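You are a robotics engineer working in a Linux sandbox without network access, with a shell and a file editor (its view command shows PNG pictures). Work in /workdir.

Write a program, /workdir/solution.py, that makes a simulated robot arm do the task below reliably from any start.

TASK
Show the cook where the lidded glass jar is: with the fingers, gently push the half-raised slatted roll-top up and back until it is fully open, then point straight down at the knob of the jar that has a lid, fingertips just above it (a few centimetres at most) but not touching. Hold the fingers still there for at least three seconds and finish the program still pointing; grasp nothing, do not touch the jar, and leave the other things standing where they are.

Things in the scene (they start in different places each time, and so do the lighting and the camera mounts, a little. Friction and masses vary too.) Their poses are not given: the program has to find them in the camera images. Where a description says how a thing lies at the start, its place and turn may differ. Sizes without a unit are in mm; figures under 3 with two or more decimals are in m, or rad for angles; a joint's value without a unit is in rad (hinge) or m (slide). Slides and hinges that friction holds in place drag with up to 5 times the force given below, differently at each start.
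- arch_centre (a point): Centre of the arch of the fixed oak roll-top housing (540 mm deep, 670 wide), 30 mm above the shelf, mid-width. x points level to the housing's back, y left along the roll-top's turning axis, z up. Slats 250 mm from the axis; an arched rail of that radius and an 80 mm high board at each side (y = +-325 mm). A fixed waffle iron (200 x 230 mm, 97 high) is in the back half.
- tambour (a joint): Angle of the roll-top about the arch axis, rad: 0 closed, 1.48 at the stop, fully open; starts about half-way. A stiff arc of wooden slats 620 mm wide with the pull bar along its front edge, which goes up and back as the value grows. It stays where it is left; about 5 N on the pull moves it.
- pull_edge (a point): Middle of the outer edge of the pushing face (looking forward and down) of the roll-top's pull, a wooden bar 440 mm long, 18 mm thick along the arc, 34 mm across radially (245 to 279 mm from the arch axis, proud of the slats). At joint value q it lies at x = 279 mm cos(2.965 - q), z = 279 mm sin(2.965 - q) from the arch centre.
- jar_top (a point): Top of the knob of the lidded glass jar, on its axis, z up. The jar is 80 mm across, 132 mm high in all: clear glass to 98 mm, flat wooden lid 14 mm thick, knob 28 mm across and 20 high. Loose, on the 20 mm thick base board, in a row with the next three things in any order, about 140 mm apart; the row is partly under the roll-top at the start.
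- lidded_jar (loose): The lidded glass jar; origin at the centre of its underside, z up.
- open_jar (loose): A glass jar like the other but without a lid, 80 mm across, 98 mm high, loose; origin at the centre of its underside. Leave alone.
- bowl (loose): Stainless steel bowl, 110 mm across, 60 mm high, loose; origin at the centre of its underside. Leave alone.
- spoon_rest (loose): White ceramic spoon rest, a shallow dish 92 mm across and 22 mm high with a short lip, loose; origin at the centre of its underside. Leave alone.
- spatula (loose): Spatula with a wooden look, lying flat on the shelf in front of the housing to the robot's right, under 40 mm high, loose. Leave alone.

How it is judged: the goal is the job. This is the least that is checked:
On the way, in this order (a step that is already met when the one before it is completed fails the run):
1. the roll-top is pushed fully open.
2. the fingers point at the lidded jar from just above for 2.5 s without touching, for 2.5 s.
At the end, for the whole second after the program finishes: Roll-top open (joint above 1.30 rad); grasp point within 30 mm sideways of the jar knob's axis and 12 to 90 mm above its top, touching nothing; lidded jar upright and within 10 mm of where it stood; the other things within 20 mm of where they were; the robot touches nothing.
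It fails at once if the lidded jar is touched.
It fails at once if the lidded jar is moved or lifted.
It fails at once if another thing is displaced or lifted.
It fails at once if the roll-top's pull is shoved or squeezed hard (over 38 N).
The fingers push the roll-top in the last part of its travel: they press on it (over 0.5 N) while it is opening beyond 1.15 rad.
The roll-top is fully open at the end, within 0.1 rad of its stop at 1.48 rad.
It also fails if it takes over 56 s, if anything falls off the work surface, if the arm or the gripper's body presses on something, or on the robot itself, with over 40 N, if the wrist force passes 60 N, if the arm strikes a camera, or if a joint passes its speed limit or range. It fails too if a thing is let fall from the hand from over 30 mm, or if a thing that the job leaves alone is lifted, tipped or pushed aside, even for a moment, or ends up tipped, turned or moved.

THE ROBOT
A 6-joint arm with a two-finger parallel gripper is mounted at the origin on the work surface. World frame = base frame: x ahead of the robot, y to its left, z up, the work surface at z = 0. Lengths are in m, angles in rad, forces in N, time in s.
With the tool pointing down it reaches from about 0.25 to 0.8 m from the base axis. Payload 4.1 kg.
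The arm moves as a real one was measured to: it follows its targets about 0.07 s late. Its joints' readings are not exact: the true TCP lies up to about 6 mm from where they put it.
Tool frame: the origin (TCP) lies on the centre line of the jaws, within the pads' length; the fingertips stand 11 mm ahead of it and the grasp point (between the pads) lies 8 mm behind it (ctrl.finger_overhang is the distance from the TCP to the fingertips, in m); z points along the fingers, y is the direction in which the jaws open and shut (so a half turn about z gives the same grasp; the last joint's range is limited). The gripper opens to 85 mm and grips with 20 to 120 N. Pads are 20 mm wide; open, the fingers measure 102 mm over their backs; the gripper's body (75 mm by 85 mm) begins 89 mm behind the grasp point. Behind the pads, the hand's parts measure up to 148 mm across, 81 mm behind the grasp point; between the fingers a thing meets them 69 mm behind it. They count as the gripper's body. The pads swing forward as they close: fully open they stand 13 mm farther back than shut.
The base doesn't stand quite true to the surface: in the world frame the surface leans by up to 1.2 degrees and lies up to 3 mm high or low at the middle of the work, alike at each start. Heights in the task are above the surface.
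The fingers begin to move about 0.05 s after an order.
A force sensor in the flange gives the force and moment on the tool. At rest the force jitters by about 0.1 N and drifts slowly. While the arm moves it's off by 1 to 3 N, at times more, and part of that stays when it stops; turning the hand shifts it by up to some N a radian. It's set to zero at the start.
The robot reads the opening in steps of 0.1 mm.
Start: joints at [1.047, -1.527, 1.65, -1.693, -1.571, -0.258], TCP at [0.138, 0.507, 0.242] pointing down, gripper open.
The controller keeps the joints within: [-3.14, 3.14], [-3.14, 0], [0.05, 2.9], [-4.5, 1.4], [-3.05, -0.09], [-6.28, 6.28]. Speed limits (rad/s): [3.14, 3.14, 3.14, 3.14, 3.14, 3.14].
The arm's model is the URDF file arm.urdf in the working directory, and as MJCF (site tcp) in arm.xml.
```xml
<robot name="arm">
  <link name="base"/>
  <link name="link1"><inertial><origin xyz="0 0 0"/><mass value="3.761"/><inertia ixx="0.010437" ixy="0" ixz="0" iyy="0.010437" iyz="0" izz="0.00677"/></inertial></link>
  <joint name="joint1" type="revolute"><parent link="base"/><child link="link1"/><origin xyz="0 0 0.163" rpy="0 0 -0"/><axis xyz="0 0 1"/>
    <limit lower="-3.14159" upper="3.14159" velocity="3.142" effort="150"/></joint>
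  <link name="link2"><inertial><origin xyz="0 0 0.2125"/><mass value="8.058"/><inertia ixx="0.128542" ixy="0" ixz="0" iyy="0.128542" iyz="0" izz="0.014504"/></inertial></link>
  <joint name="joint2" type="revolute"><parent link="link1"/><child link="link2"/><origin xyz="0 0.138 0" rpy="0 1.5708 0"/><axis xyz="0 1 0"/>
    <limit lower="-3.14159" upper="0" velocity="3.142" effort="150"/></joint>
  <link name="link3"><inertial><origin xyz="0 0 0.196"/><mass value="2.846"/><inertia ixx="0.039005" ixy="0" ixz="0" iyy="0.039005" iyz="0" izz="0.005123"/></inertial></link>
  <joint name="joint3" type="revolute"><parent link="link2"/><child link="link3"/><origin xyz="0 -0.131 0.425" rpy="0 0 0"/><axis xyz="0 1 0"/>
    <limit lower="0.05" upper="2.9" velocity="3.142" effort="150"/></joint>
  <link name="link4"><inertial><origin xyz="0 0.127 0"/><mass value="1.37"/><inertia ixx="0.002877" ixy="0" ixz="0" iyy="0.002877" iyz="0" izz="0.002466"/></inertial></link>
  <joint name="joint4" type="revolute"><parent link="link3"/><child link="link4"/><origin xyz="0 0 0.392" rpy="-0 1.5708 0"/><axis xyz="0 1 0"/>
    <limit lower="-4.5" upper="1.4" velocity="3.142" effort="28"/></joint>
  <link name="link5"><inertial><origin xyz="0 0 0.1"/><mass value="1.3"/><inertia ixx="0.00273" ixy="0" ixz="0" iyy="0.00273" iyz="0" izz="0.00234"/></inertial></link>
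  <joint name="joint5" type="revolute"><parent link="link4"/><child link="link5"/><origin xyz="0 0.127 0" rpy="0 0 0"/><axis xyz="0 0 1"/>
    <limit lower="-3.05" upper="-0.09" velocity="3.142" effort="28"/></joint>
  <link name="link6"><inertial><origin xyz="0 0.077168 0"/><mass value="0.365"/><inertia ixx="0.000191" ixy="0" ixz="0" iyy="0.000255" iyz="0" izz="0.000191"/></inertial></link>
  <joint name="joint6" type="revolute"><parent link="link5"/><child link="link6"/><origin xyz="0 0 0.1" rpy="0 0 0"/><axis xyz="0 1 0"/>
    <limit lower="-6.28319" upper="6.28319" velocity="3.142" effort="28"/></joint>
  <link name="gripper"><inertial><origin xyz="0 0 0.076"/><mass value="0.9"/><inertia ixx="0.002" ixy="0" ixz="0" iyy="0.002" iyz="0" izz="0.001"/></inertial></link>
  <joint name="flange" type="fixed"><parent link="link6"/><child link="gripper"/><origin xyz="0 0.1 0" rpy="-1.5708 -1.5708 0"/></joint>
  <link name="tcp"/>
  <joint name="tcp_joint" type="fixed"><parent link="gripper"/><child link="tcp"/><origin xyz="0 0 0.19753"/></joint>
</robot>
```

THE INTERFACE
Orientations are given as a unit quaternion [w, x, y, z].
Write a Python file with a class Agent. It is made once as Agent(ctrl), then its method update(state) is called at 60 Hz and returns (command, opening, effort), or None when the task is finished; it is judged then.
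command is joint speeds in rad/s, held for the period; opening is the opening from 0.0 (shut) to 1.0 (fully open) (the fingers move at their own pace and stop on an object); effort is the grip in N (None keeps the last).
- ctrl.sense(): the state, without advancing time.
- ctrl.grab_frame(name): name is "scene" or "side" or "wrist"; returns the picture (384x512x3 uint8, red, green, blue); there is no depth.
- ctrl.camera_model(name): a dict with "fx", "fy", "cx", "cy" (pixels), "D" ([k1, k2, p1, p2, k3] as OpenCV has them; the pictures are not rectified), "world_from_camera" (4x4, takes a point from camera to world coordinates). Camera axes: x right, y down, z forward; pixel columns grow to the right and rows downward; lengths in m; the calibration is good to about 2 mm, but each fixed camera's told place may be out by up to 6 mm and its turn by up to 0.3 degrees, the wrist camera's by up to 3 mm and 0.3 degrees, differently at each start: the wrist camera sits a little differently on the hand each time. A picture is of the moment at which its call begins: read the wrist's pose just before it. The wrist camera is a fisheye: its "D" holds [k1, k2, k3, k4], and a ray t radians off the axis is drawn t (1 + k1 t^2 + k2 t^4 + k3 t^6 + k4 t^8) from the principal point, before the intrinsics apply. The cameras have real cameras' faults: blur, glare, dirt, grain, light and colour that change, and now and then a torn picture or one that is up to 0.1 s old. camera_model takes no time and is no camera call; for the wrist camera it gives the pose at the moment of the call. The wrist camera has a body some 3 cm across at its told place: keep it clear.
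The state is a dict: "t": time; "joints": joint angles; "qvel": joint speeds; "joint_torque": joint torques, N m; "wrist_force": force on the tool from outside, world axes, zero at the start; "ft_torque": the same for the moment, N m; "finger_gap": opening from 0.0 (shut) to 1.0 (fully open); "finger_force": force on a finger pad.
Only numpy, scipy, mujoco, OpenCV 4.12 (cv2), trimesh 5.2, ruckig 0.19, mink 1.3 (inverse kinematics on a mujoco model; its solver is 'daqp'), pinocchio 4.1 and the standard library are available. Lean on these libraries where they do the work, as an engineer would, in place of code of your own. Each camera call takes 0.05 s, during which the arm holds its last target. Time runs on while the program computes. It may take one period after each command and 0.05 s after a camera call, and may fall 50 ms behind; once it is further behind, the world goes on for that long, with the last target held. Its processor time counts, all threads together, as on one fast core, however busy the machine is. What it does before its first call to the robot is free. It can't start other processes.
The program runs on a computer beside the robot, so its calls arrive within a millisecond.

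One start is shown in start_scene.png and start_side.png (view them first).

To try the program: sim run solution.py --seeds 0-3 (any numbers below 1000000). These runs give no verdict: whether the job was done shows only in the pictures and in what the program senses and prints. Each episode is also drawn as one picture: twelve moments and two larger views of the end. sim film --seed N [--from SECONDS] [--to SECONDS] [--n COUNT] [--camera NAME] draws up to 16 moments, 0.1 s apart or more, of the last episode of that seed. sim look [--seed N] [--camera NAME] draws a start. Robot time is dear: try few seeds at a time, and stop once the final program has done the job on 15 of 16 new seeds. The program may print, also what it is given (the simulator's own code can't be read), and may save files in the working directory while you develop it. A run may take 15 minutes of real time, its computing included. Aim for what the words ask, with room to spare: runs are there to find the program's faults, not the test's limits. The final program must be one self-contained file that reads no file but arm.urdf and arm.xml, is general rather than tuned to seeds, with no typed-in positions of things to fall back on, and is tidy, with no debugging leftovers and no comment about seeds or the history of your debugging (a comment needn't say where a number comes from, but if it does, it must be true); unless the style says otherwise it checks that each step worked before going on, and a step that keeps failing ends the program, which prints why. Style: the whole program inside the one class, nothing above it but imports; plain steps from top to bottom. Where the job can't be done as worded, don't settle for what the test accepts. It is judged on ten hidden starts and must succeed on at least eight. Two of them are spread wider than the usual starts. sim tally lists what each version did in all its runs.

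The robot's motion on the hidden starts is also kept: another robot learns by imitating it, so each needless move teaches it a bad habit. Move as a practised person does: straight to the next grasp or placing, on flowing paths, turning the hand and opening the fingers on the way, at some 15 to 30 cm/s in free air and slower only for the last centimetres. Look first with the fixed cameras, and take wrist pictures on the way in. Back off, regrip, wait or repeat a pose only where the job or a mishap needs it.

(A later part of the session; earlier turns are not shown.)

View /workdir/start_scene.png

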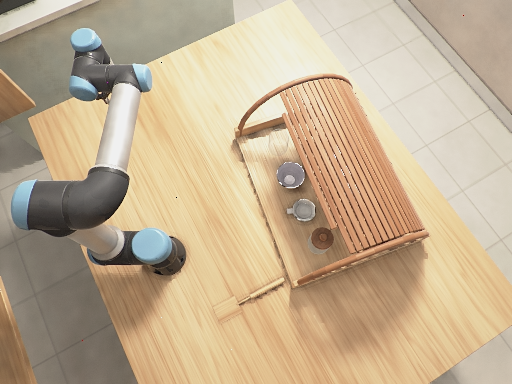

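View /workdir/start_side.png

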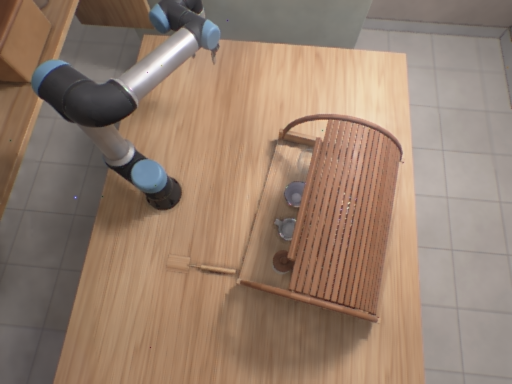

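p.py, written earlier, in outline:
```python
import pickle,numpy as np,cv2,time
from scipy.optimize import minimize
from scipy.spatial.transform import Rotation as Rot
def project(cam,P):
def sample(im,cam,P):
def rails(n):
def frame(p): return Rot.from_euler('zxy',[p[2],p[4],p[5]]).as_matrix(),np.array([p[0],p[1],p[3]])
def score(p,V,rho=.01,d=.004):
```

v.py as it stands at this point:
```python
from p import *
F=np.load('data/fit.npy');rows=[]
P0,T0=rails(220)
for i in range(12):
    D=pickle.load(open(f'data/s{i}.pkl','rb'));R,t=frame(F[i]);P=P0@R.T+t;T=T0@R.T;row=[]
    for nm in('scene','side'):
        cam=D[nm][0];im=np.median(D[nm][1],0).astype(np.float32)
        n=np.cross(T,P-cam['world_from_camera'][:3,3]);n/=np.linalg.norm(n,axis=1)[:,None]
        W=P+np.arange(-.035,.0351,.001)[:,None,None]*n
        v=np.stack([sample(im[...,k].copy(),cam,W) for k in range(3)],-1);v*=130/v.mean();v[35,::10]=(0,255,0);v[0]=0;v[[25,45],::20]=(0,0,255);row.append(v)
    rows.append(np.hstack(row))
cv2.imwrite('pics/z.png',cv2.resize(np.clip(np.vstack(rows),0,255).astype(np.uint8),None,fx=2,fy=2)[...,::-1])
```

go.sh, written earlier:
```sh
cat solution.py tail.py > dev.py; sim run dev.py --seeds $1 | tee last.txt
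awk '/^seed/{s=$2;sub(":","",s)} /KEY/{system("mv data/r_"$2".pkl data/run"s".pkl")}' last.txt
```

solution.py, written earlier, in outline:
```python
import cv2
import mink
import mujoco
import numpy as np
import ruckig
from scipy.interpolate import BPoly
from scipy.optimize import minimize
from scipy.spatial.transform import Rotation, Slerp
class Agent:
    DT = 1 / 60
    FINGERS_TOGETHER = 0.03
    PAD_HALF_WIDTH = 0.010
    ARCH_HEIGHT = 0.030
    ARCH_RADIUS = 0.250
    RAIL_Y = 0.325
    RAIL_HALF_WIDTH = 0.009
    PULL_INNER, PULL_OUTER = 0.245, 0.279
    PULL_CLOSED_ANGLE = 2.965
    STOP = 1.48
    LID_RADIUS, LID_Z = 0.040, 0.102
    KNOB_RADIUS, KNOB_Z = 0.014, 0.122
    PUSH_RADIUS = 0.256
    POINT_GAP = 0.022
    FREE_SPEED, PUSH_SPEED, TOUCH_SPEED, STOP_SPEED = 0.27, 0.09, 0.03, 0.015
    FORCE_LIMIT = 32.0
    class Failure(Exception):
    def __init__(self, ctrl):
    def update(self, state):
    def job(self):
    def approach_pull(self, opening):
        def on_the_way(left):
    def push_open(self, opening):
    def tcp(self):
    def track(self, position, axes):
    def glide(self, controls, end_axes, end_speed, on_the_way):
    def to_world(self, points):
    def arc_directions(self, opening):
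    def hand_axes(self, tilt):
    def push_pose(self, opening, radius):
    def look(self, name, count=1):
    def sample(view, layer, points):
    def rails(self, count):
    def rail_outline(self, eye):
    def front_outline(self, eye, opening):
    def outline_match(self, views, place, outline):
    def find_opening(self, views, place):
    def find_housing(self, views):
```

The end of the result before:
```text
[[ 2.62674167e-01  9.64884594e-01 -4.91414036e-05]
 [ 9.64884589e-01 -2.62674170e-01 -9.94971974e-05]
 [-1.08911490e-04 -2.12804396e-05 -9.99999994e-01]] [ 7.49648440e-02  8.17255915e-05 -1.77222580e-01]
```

```bash
cd /workdir; sed -i 's/-SX/-1/; s/SX\*//g' solution.py; grep -n "SX" solution.py; sh go.sh 2-3; python -c "import matplotlib; print('mpl')"; ls pics
```

```text
seed 2: ran (9.66 s, 0.31 s of it while the program computed)
  peaks (forces smoothed over 0.04 s; joint_speed as a share of its limit): {'wrist_N': 11.98, 'joint_speed': 0.38}
  printed:
    [ 0.58526505 -0.15088723 -0.35051358  1.021749  ] -0.8323044776916504
    KEY 1972145
seed 3: ran (9.89 s, 0.31 s of it while the program computed)
  peaks (forces smoothed over 0.04 s; joint_speed as a share of its limit): {'wrist_N': 13.45, 'joint_speed': 0.6}
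  printed:
    [ 6.28119645e-01 -1.66639479e-01 -5.47278844e-04  9.03535741e-01] -0.829230546951294
    KEY 1964375
seed 2 drawn, picture: /workdir/pics/film_14_2.png
seed 3 drawn, picture: /workdir/pics/film_14_3.png
2 run
all_scene.png
all_side.png
all_wrist.png
film_14_2.png
film_14_3.png
look_1.png
z.png
Traceback (most recent call last):
  File "<string>", line 1, in <module>
    import matplotlib; print('mpl')
    ^^^^^^^^^^^^^^^^^
ModuleNotFoundError: No module named 'matplotlib'
```

View /workdir/pics/film_14_3.png

```bash
cd /workdir; cat > an.py <<'E'
import sys,pickle,numpy as np,mujoco,cv2
np.set_printoptions(precision=1,suppress=True,linewidth=170)
m=mujoco.MjModel.from_xml_path('arm.xml');d=mujoco.MjData(m)
def tip(q):
    d.qpos[:]=q;mujoco.mj_kinematics(m,d);return d.site_xpos[0]+d.site_xmat[0].reshape(3,3)@[.01,0,.011]
for s in sys.argv[1:]:
    D=pickle.load(open(f'data/run{s}.pkl','rb'));print('seed',s,[(n,round(t,2)) for n,t,_,_ in D['pics']])
    for i,(st,q) in enumerate(D['log']):
        p=(tip(st['joints'])-D['centre'])@D['axes'];a=np.arctan2(p[2],p[0]);r=np.hypot(p[0],p[2]);f=-st['wrist_force']@D['axes']
        near=abs(r-.256)<.015 and abs(p[1])<.02
        if i%(6 if near else 30)==0: print(f"{st['t']:.2f} q={2.965-a:.3f} r={r*1e3:.1f} push={f@[np.sin(a),0,-np.cos(a)]:.1f} rad={f@[np.cos(a),0,np.sin(a)]:.1f} y={f[1]:.1f} lag={np.linalg.norm(tip(q)-tip(st['joints']))*1e3:.1f} gap={st['finger_gap']:.2f}")
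E
python an.py 2 3; python - <<'E'
import pickle,numpy as np,cv2
ims=[f for s in(2,3) for n,t,m,f in pickle.load(open(f'/workdir/data/run{s}.pkl','rb'))['pics'][6:]]
cv2.imwrite('/workdir/pics/z.png',np.vstack([np.hstack(ims[k*4:k*4+4]) for k in range(4)])[...,::-1])
E
```

View /workdir/pics/z.png

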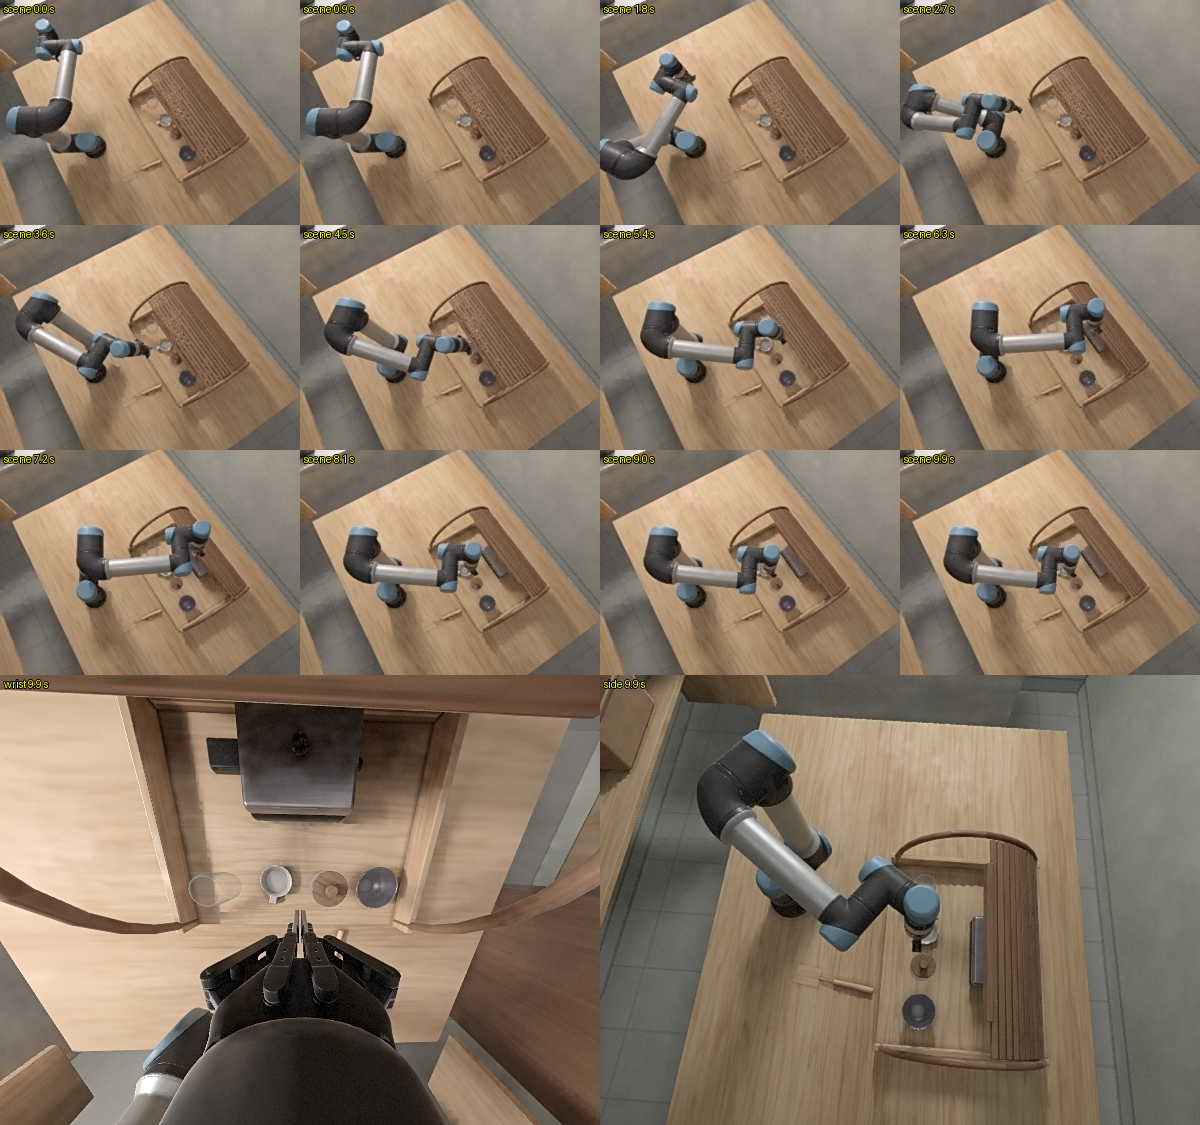

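```text
seed 2 [('scene', 0.0), ('scene', 0.05), ('scene', 0.1), ('side', 0.15), ('side', 0.2), ('side', 0.25), ('wrist', 2.46), ('wrist', 2.88), ('wrist', 3.17), ('wrist', 3.46), ('wrist', 3.74), ('scene', 8.21), ('side', 8.26), ('wrist', 8.31)]
0.00 q=0.125 r=677.3 push=0.0 rad=0.0 y=0.0 lag=0.0 gap=1.00
1.11 q=0.138 r=654.5 push=-0.6 rad=-0.6 y=-0.3 lag=17.9 gap=0.23
1.61 q=0.192 r=579.3 push=-0.3 rad=0.6 y=0.5 lag=20.7 gap=0.03
2.11 q=0.269 r=499.8 push=1.2 rad=0.3 y=2.3 lag=21.1 gap=0.03
2.66 q=0.384 r=418.1 push=2.5 rad=-2.6 y=2.3 lag=21.2 gap=0.03
3.26 q=0.582 r=330.7 push=4.8 rad=-3.2 y=1.8 lag=14.5 gap=0.03
3.86 q=0.879 r=264.2 push=3.7 rad=-2.6 y=2.7 lag=8.1 gap=0.03
3.96 q=0.913 r=259.6 push=2.8 rad=-0.9 y=2.5 lag=5.0 gap=0.03
4.06 q=0.934 r=256.9 push=2.4 rad=-0.4 y=2.4 lag=2.7 gap=0.03
4.16 q=0.946 r=255.9 push=4.0 rad=-1.8 y=2.8 lag=2.4 gap=0.03
4.26 q=0.958 r=256.0 push=2.7 rad=-1.0 y=2.4 lag=2.3 gap=0.03
4.36 q=0.969 r=255.9 push=6.6 rad=-3.0 y=2.6 lag=3.0 gap=0.03
4.46 q=0.985 r=255.9 push=7.2 rad=-2.8 y=2.2 lag=4.6 gap=0.03
4.56 q=1.008 r=255.8 push=6.8 rad=-1.4 y=2.4 lag=6.1 gap=0.03
4.66 q=1.039 r=255.8 push=6.9 rad=-0.9 y=3.0 lag=7.2 gap=0.03
4.76 q=1.074 r=255.7 push=6.6 rad=0.6 y=2.8 lag=7.2 gap=0.03
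4.86 q=1.109 r=255.7 push=6.0 rad=1.8 y=3.0 lag=7.2 gap=0.03
4.96 q=1.144 r=255.6 push=7.1 rad=2.2 y=3.6 lag=7.2 gap=0.03
5.06 q=1.179 r=255.6 push=6.7 rad=2.5 y=3.5 lag=7.2 gap=0.03
5.16 q=1.214 r=255.5 push=6.3 rad=1.9 y=3.5 lag=7.2 gap=0.03
5.26 q=1.250 r=255.6 push=5.5 rad=2.0 y=2.7 lag=7.2 gap=0.03
5.36 q=1.285 r=255.6 push=6.4 rad=2.1 y=2.6 lag=7.1 gap=0.03
5.46 q=1.320 r=255.6 push=5.8 rad=2.7 y=3.1 lag=7.0 gap=0.03
5.56 q=1.354 r=255.6 push=6.2 rad=1.3 y=2.1 lag=5.9 gap=0.03
5.66 q=1.383 r=255.6 push=4.9 rad=2.4 y=2.5 lag=4.7 gap=0.03
5.76 q=1.405 r=255.6 push=4.4 rad=1.3 y=2.5 lag=3.5 gap=0.03
5.86 q=1.421 r=255.6 push=4.6 rad=1.7 y=3.0 lag=2.3 gap=0.03
5.96 q=1.432 r=255.6 push=5.0 rad=1.7 y=2.0 lag=1.4 gap=0.03
6.06 q=1.438 r=255.7 push=4.8 rad=1.3 y=2.5 lag=1.3 gap=0.03
6.16 q=1.444 r=255.7 push=4.8 rad=1.6 y=1.9 lag=1.3 gap=0.03
6.26 q=1.449 r=255.7 push=3.8 rad=1.6 y=2.7 lag=1.3 gap=0.03
6.36 q=1.455 r=255.7 push=4.6 rad=2.3 y=2.6 lag=1.3 gap=0.03
6.46 q=1.461 r=255.8 push=5.2 rad=1.8 y=2.4 lag=1.3 gap=0.03
6.56 q=1.467 r=255.8 push=4.5 rad=2.0 y=2.5 lag=1.3 gap=0.03
6.66 q=1.473 r=255.8 push=4.9 rad=1.8 y=2.5 lag=1.3 gap=0.03
6.76 q=1.479 r=255.8 push=6.1 rad=2.2 y=1.9 lag=1.3 gap=0.03
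6.86 q=1.480 r=255.6 push=15.7 rad=-2.4 y=2.0 lag=0.4 gap=0.03
6.96 q=1.477 r=255.6 push=2.2 rad=0.1 y=2.0 lag=3.5 gap=0.03
7.06 q=1.455 r=255.2 push=2.0 rad=0.3 y=2.3 lag=8.3 gap=0.03
7.16 q=1.408 r=254.6 push=1.8 rad=-0.5 y=2.5 lag=12.8 gap=0.03
7.26 q=1.337 r=254.4 push=2.2 rad=-0.5 y=2.9 lag=17.3 gap=0.03
7.36 q=1.244 r=255.3 push=2.8 rad=-1.1 y=1.9 lag=20.0 gap=0.03
7.46 q=1.140 r=257.6 push=2.6 rad=-0.8 y=2.7 lag=20.5 gap=0.03
7.56 q=1.036 r=260.3 push=1.8 rad=-1.8 y=2.3 lag=20.6 gap=0.03
7.66 q=0.932 r=262.1 push=1.3 rad=-1.4 y=2.4 lag=20.4 gap=0.03
7.76 q=0.832 r=260.3 push=4.4 rad=-3.0 y=3.0 lag=17.9 gap=0.03
7.86 q=0.749 r=253.7 push=3.7 rad=-2.9 y=3.5 lag=13.5 gap=0.03
7.96 q=0.692 r=245.1 push=2.9 rad=-2.5 y=2.7 lag=8.8 gap=0.03
seed 3 [('scene', 0.0), ('scene', 0.05), ('scene', 0.1), ('side', 0.15), ('side', 0.2), ('side', 0.25), ('wrist', 2.73), ('wrist', 3.16), ('wrist', 3.46), ('wrist', 3.73), ('wrist', 4.01), ('scene', 8.44), ('side', 8.49), ('wrist', 8.54)]
0.00 q=0.214 r=527.8 push=0.0 rad=0.0 y=0.0 lag=0.0 gap=1.00
1.11 q=0.222 r=519.1 push=0.6 rad=1.1 y=-0.7 lag=17.9 gap=0.23
1.61 q=0.252 r=489.8 push=-0.7 rad=-1.1 y=1.0 lag=20.4 gap=0.03
2.11 q=0.293 r=456.5 push=-0.2 rad=-1.1 y=0.5 lag=20.7 gap=0.03
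2.61 q=0.349 r=418.3 push=0.4 rad=0.8 y=1.4 lag=21.0 gap=0.03
3.16 q=0.435 r=370.8 push=0.9 rad=-0.3 y=2.0 lag=20.6 gap=0.03
3.81 q=0.620 r=300.1 push=1.1 rad=-1.4 y=0.7 lag=14.1 gap=0.03
4.16 q=0.771 r=265.0 push=-0.7 rad=0.1 y=2.8 lag=8.1 gap=0.03
4.26 q=0.802 r=259.6 push=-1.0 rad=0.2 y=2.8 lag=4.3 gap=0.03
4.36 q=0.818 r=256.7 push=5.4 rad=-5.7 y=3.9 lag=2.5 gap=0.03
4.46 q=0.830 r=255.9 push=4.4 rad=-4.3 y=2.8 lag=3.9 gap=0.03
4.56 q=0.849 r=255.8 push=4.5 rad=-0.7 y=2.9 lag=5.5 gap=0.03
4.66 q=0.876 r=255.8 push=4.1 rad=0.7 y=3.8 lag=7.1 gap=0.03
4.76 q=0.910 r=255.7 push=4.5 rad=2.8 y=4.1 lag=7.5 gap=0.03
4.86 q=0.945 r=255.6 push=3.8 rad=2.5 y=4.1 lag=7.4 gap=0.03
4.96 q=0.980 r=255.6 push=4.0 rad=2.5 y=4.4 lag=7.4 gap=0.03
5.06 q=1.015 r=255.6 push=2.7 rad=2.3 y=4.5 lag=7.4 gap=0.03
5.16 q=1.051 r=255.6 push=3.2 rad=2.6 y=4.7 lag=7.3 gap=0.03
5.26 q=1.086 r=255.6 push=2.6 rad=2.2 y=4.9 lag=7.3 gap=0.03
5.36 q=1.121 r=255.6 push=2.4 rad=1.8 y=4.0 lag=7.3 gap=0.03
5.46 q=1.157 r=255.6 push=2.5 rad=1.5 y=3.8 lag=7.2 gap=0.03
5.56 q=1.192 r=255.6 push=1.9 rad=2.2 y=3.9 lag=7.2 gap=0.03
5.66 q=1.227 r=255.7 push=2.6 rad=1.5 y=3.8 lag=7.2 gap=0.03
5.76 q=1.262 r=255.7 push=2.0 rad=1.2 y=3.7 lag=7.1 gap=0.03
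5.86 q=1.298 r=255.7 push=2.5 rad=2.1 y=4.0 lag=7.1 gap=0.03
5.96 q=1.333 r=255.7 push=1.3 rad=1.6 y=3.9 lag=6.6 gap=0.03
6.06 q=1.365 r=255.7 push=2.1 rad=0.7 y=4.0 lag=5.5 gap=0.03
6.16 q=1.391 r=255.7 push=1.2 rad=1.1 y=4.4 lag=4.3 gap=0.03
6.26 q=1.412 r=255.7 push=1.0 rad=1.0 y=3.0 lag=3.1 gap=0.03
6.36 q=1.426 r=255.7 push=0.9 rad=1.6 y=3.2 lag=1.9 gap=0.03
6.46 q=1.434 r=255.8 push=0.9 rad=0.8 y=3.5 lag=1.3 gap=0.03
6.56 q=1.440 r=255.8 push=1.5 rad=0.8 y=3.4 lag=1.3 gap=0.03
6.66 q=1.446 r=255.8 push=1.4 rad=0.8 y=2.7 lag=1.3 gap=0.03
6.76 q=1.452 r=255.8 push=0.9 rad=1.1 y=3.0 lag=1.3 gap=0.03
6.86 q=1.457 r=255.8 push=1.6 rad=1.6 y=3.1 lag=1.3 gap=0.03
6.96 q=1.463 r=255.8 push=1.5 rad=1.3 y=3.2 lag=1.3 gap=0.03
7.06 q=1.467 r=255.7 push=13.1 rad=-3.1 y=2.9 lag=1.1 gap=0.03
7.16 q=1.466 r=255.8 push=8.9 rad=-1.6 y=3.5 lag=1.0 gap=0.03
7.26 q=1.456 r=255.6 push=-1.2 rad=0.5 y=3.1 lag=5.9 gap=0.03
7.36 q=1.421 r=255.0 push=-1.0 rad=0.9 y=3.0 lag=10.5 gap=0.03
7.46 q=1.363 r=254.7 push=-1.1 rad=0.4 y=2.6 lag=15.1 gap=0.03
7.56 q=1.280 r=255.3 push=-1.8 rad=0.8 y=3.4 lag=19.0 gap=0.03
7.66 q=1.180 r=257.1 push=0.2 rad=0.2 y=3.3 lag=20.4 gap=0.03
7.76 q=1.076 r=259.9 push=0.2 rad=-0.1 y=2.9 lag=20.5 gap=0.03
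7.86 q=0.972 r=262.3 push=0.2 rad=-0.4 y=3.8 lag=20.6 gap=0.03
7.96 q=0.870 r=262.2 push=0.3 rad=-1.0 y=2.8 lag=19.3 gap=0.03
8.06 q=0.779 r=257.2 push=0.5 rad=0.1 y=3.3 lag=15.4 gap=0.03
8.16 q=0.711 r=248.6 push=1.1 rad=0.8 y=3.1 lag=10.7 gap=0.03
8.36 q=0.647 r=235.7 push=0.2 rad=1.0 y=2.9 lag=1.8 gap=0.03
```

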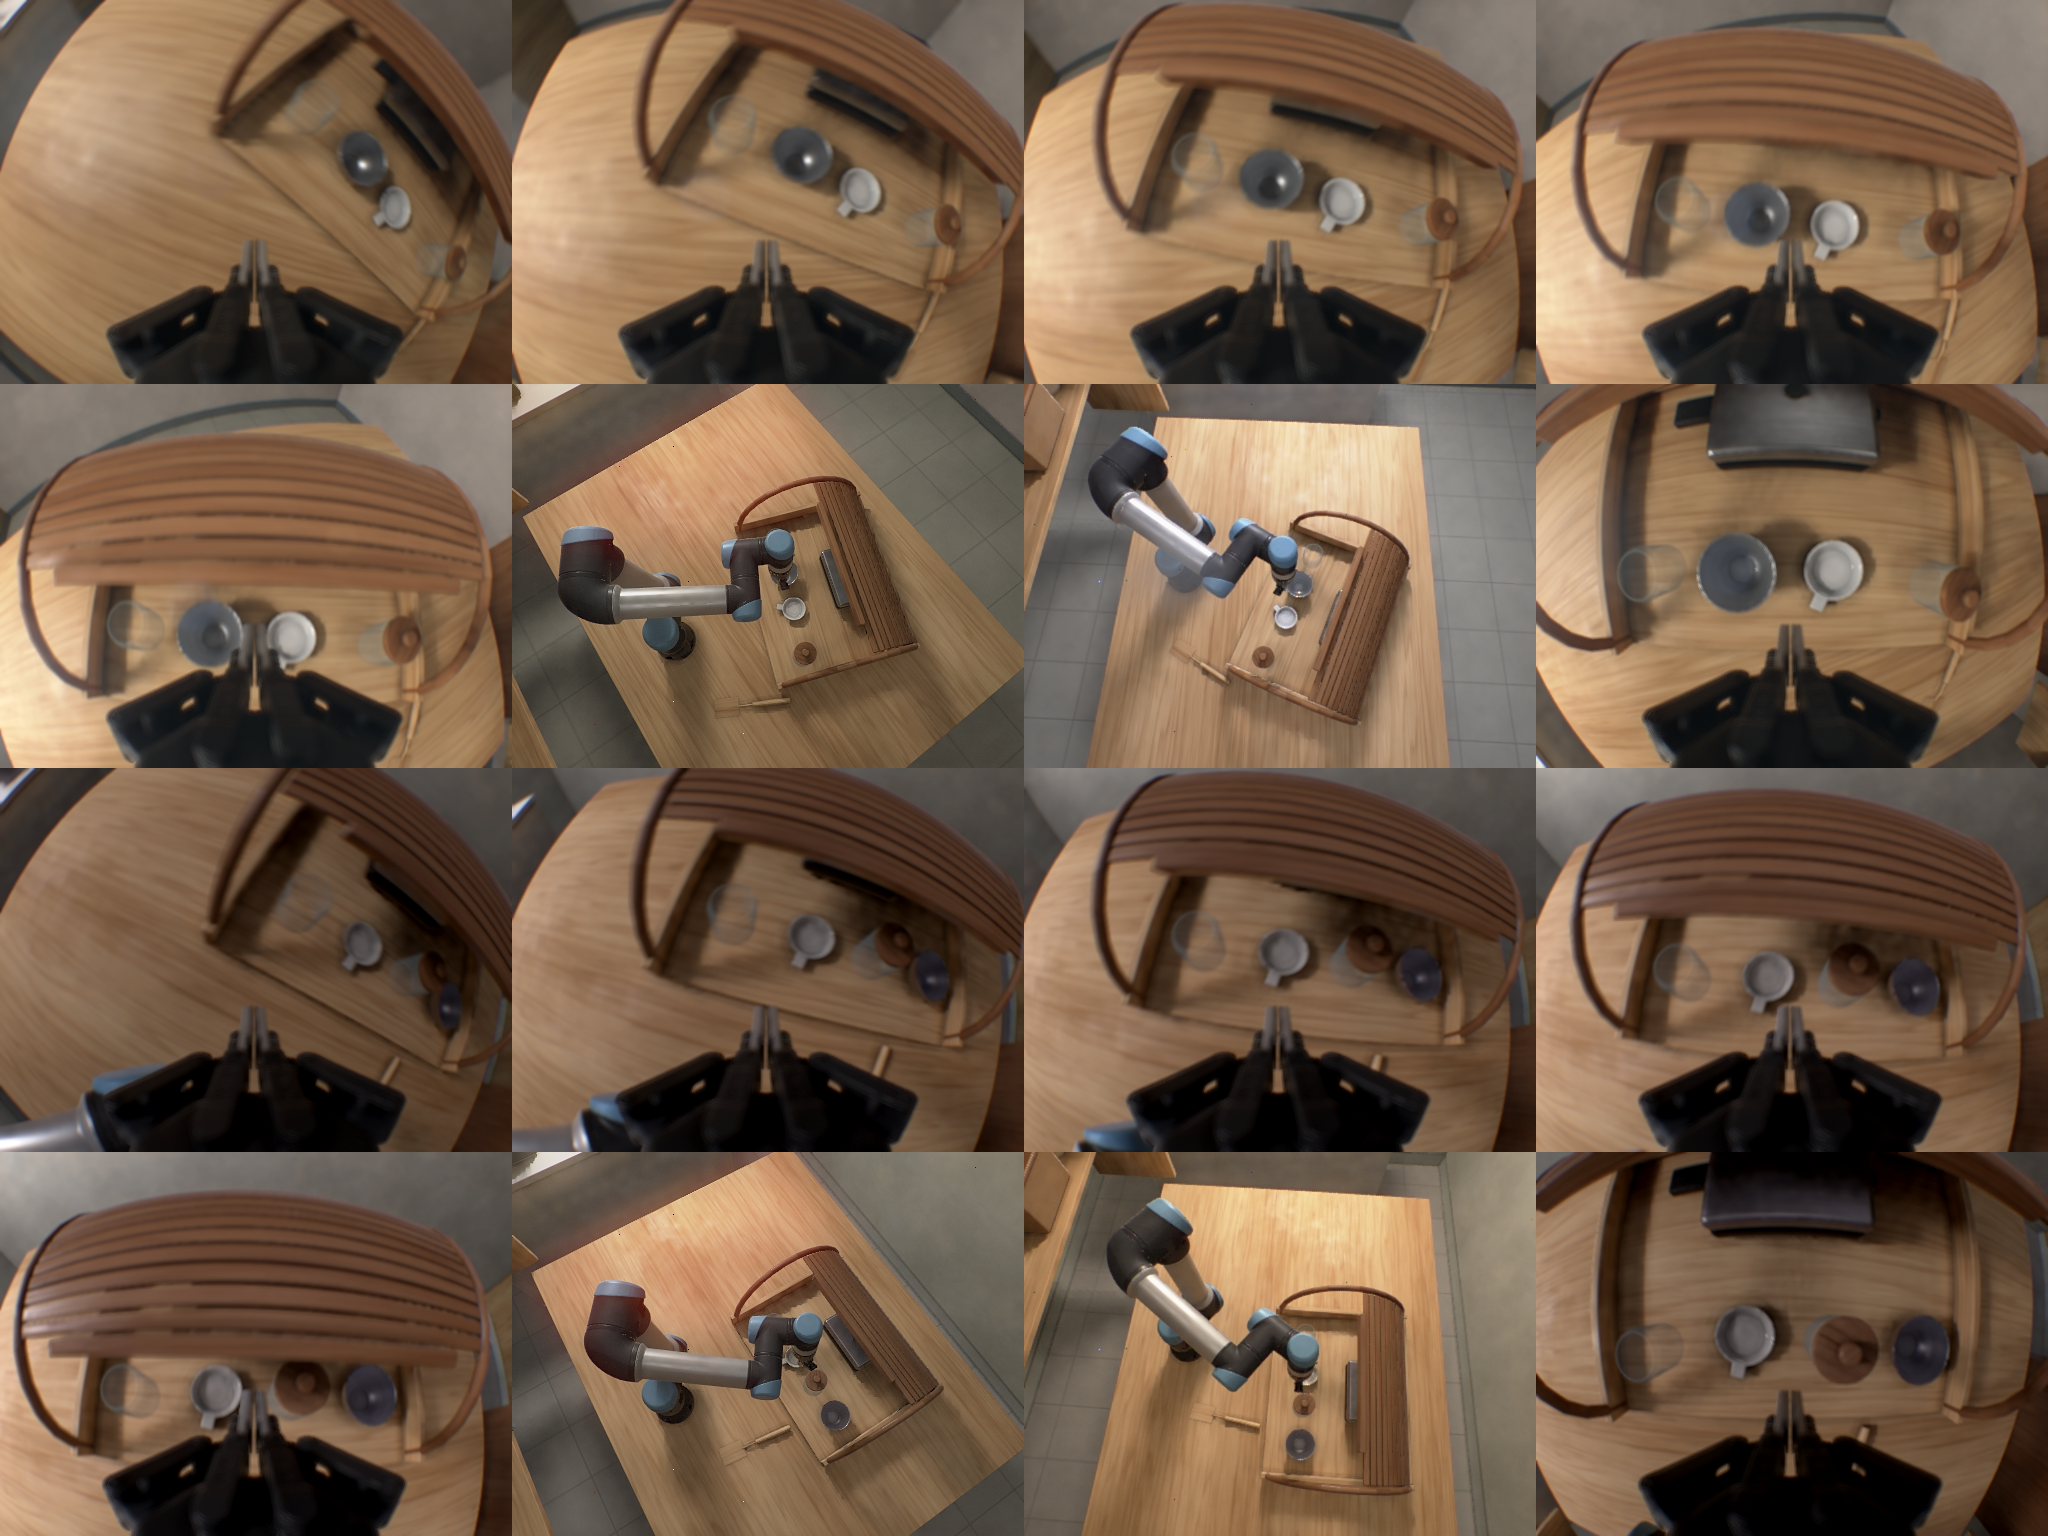

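```bash
cd /workdir; cat > v.py <<'E'
import pickle,numpy as np,cv2
from solution import Agent
from p import project
A=Agent(None);rows=[]
for s,q in((2,1.0217),(3,.9035)):
    D=pickle.load(open(f'data/run{s}.pkl','rb'));A.centre,A.axes=D['centre'],D['axes'];row=[]
    for k in(0,3,10):
        n,t,m,f=D['pics'][k];T=m['world_from_camera'];z=4 if k<6 else 2
        im=cv2.resize(f,None,fx=z,fy=z,interpolation=cv2.INTER_CUBIC);eye=(T[:3,3]-A.centre)@A.axes
        P=A.to_world(np.r_[A.front_outline(eye,q)[0],A.rail_outline(eye)[0]])
        uv=project(m,P) if k<6 else cv2.fisheye.projectPoints(((P-T[:3,3])@T[:3,:3])[None],np.zeros(3),np.zeros(3),np.array([[m['fx'],0,m['cx']],[0,m['fy'],m['cy']],[0,0,1]]),m['D'])[0][0]
        for u in uv: cv2.circle(im,tuple(np.round((u+.5)*z-.5).astype(int)),1,(0,255,0),-1)
        row.append(im[450:1218,850:1450] if k<6 else im)
    rows.append(np.hstack(row))
cv2.imwrite('pics/z.png',np.vstack(rows)[...,::-1])
E
python v.py
```

View /workdir/pics/z.png

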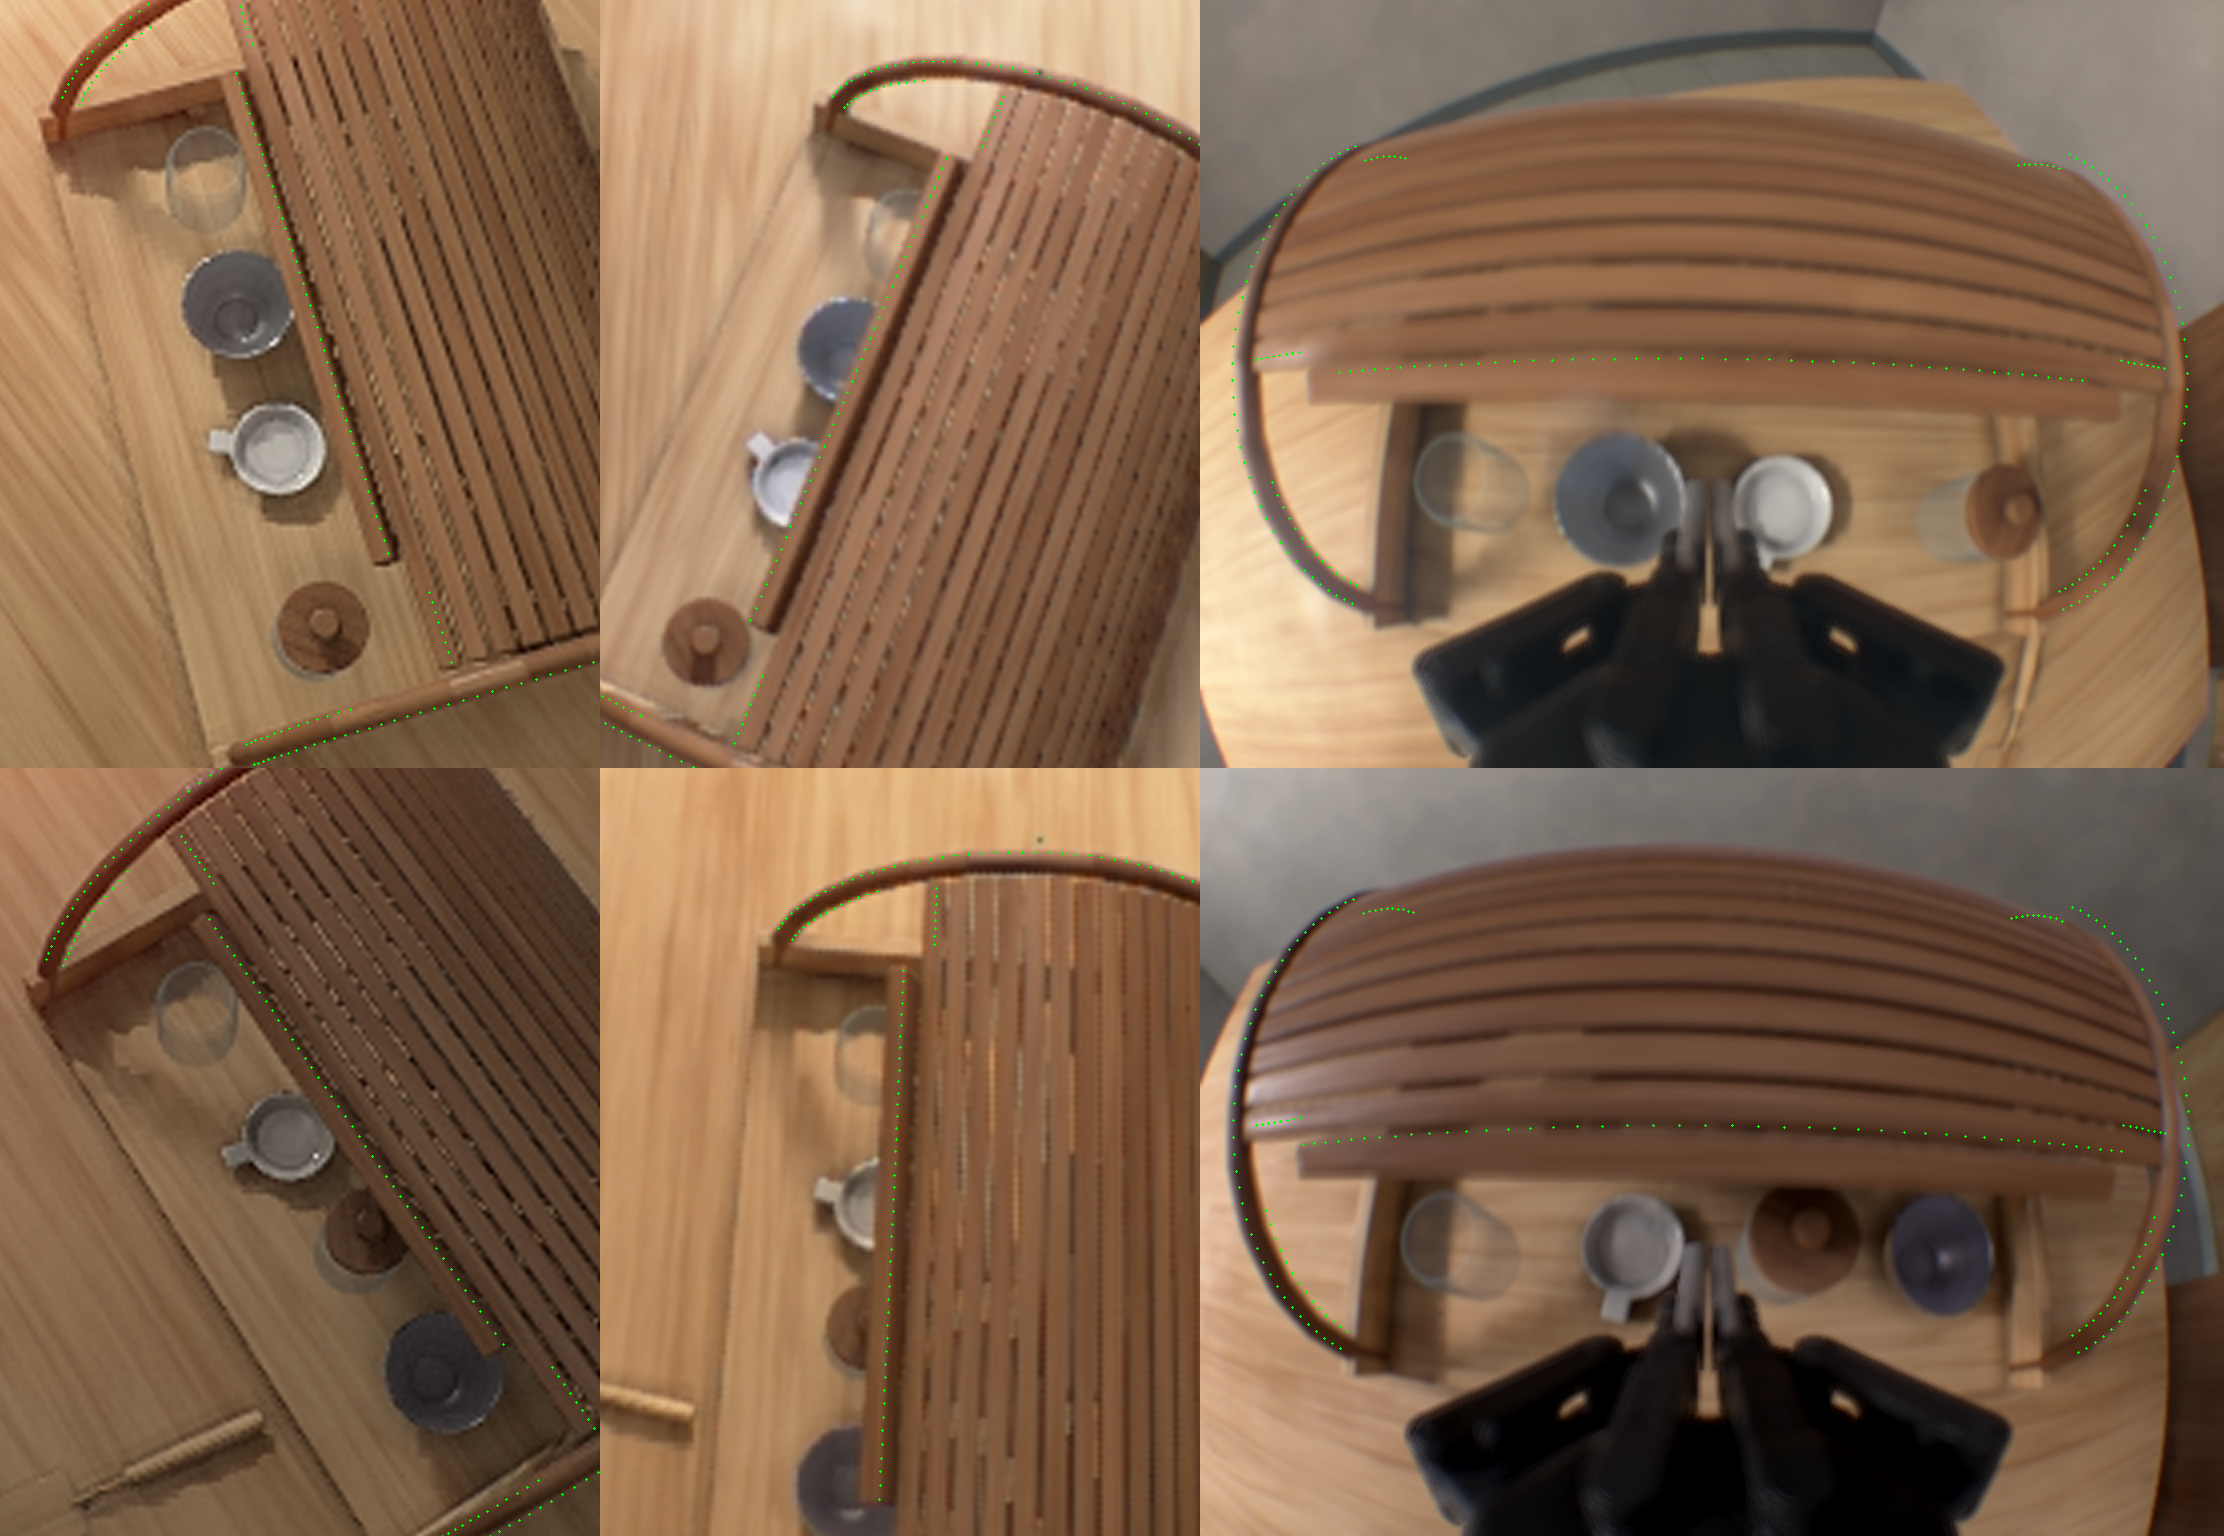

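```bash
cd /workdir; cat > v.py <<'E'
import pickle,numpy as np,cv2
from solution import Agent
class C:
    def __init__(s,D): s.D=D;s.k=0
    def camera_model(s,n): return s.D[n][0]
    def grab_frame(s,n): s.k+=1;return s.D[n][1][s.k%3]
tiles=[]
for i in range(12):
    D=pickle.load(open(f'data/s{i}.pkl','rb'));A=Agent(C(D));V=[A.look('scene',3),A.look('side',3)];q0=A.find_housing(V)
    pl=[*A.centre[:2],np.arctan2(A.axes[1,0],A.axes[0,0])];qs=np.arange(.4,1.3,.005)
    V2=[]
    for n,v in zip(('scene','side'),V):
        L=np.log(cv2.GaussianBlur(np.median(D[n][1],0).astype(np.float32),(0,0),.7)+8);V2.append(dict(v,wood=4*(L[...,0]-L[...,1])))
    def back(eye,q):
        P=A.arc_directions(q+.065)[0]*.279+np.outer(np.linspace(-.2,.2,20),[0,1,0]);n=np.cross([0,1,0],P-eye);return P,n/np.linalg.norm(n,axis=1)[:,None]
    t=np.full((300,540,3),255,np.uint8)
    for VV,f,c in((V,lambda e,q:[a[:44] for a in A.front_outline(e,q)],(0,0,0)),(V,lambda e,q:[a[44:] for a in A.front_outline(e,q)],(255,0,0)),(V2,A.front_outline,(0,0,255)),(V,back,(0,180,0))):
        m=np.array([A.outline_match(VV,pl,lambda e:f(e,q)) for q in qs]);cv2.polylines(t,[np.c_[(qs-.4)*600,170-160*m].astype(np.int32)],False,c,1,cv2.LINE_AA)
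    t[:,int((q0-.4)*600)]=160;t[170]=200;t[:,0]=0;tiles.append(t)
cv2.imwrite('pics/z.png',np.vstack([np.hstack(tiles[k*3:k*3+3]) for k in range(4)]))
E
python v.py
```

View /workdir/pics/z.png

```text
[ 0.6220195  -0.06829326 -0.35250223  0.89020529] -0.8558753132820129
[ 0.67381323 -0.00422351  0.08220303  0.97021682] -0.777461051940918
[ 0.58526505 -0.15088723 -0.35051358  1.021749  ] -0.8323044776916504
[ 6.28119645e-01 -1.66639479e-01 -5.47278844e-04  9.03535741e-01] -0.829230546951294
[ 0.64599214  0.00245392 -0.0036696   0.91897948] -0.7015703916549683
[ 0.68793753 -0.00342083 -0.30601548  1.55532226] -0.7803643941879272
Traceback (most recent call last):
  File "/workdir/v.py", line 19, in <module>
    t[:,int((q0-.4)*600)]=160;t[170]=200;t[:,0]=0;tiles.append(t)
    ~^^^^^^^^^^^^^^^^^^^^
IndexError: index 693 is out of bounds for axis 1 with size 540
```

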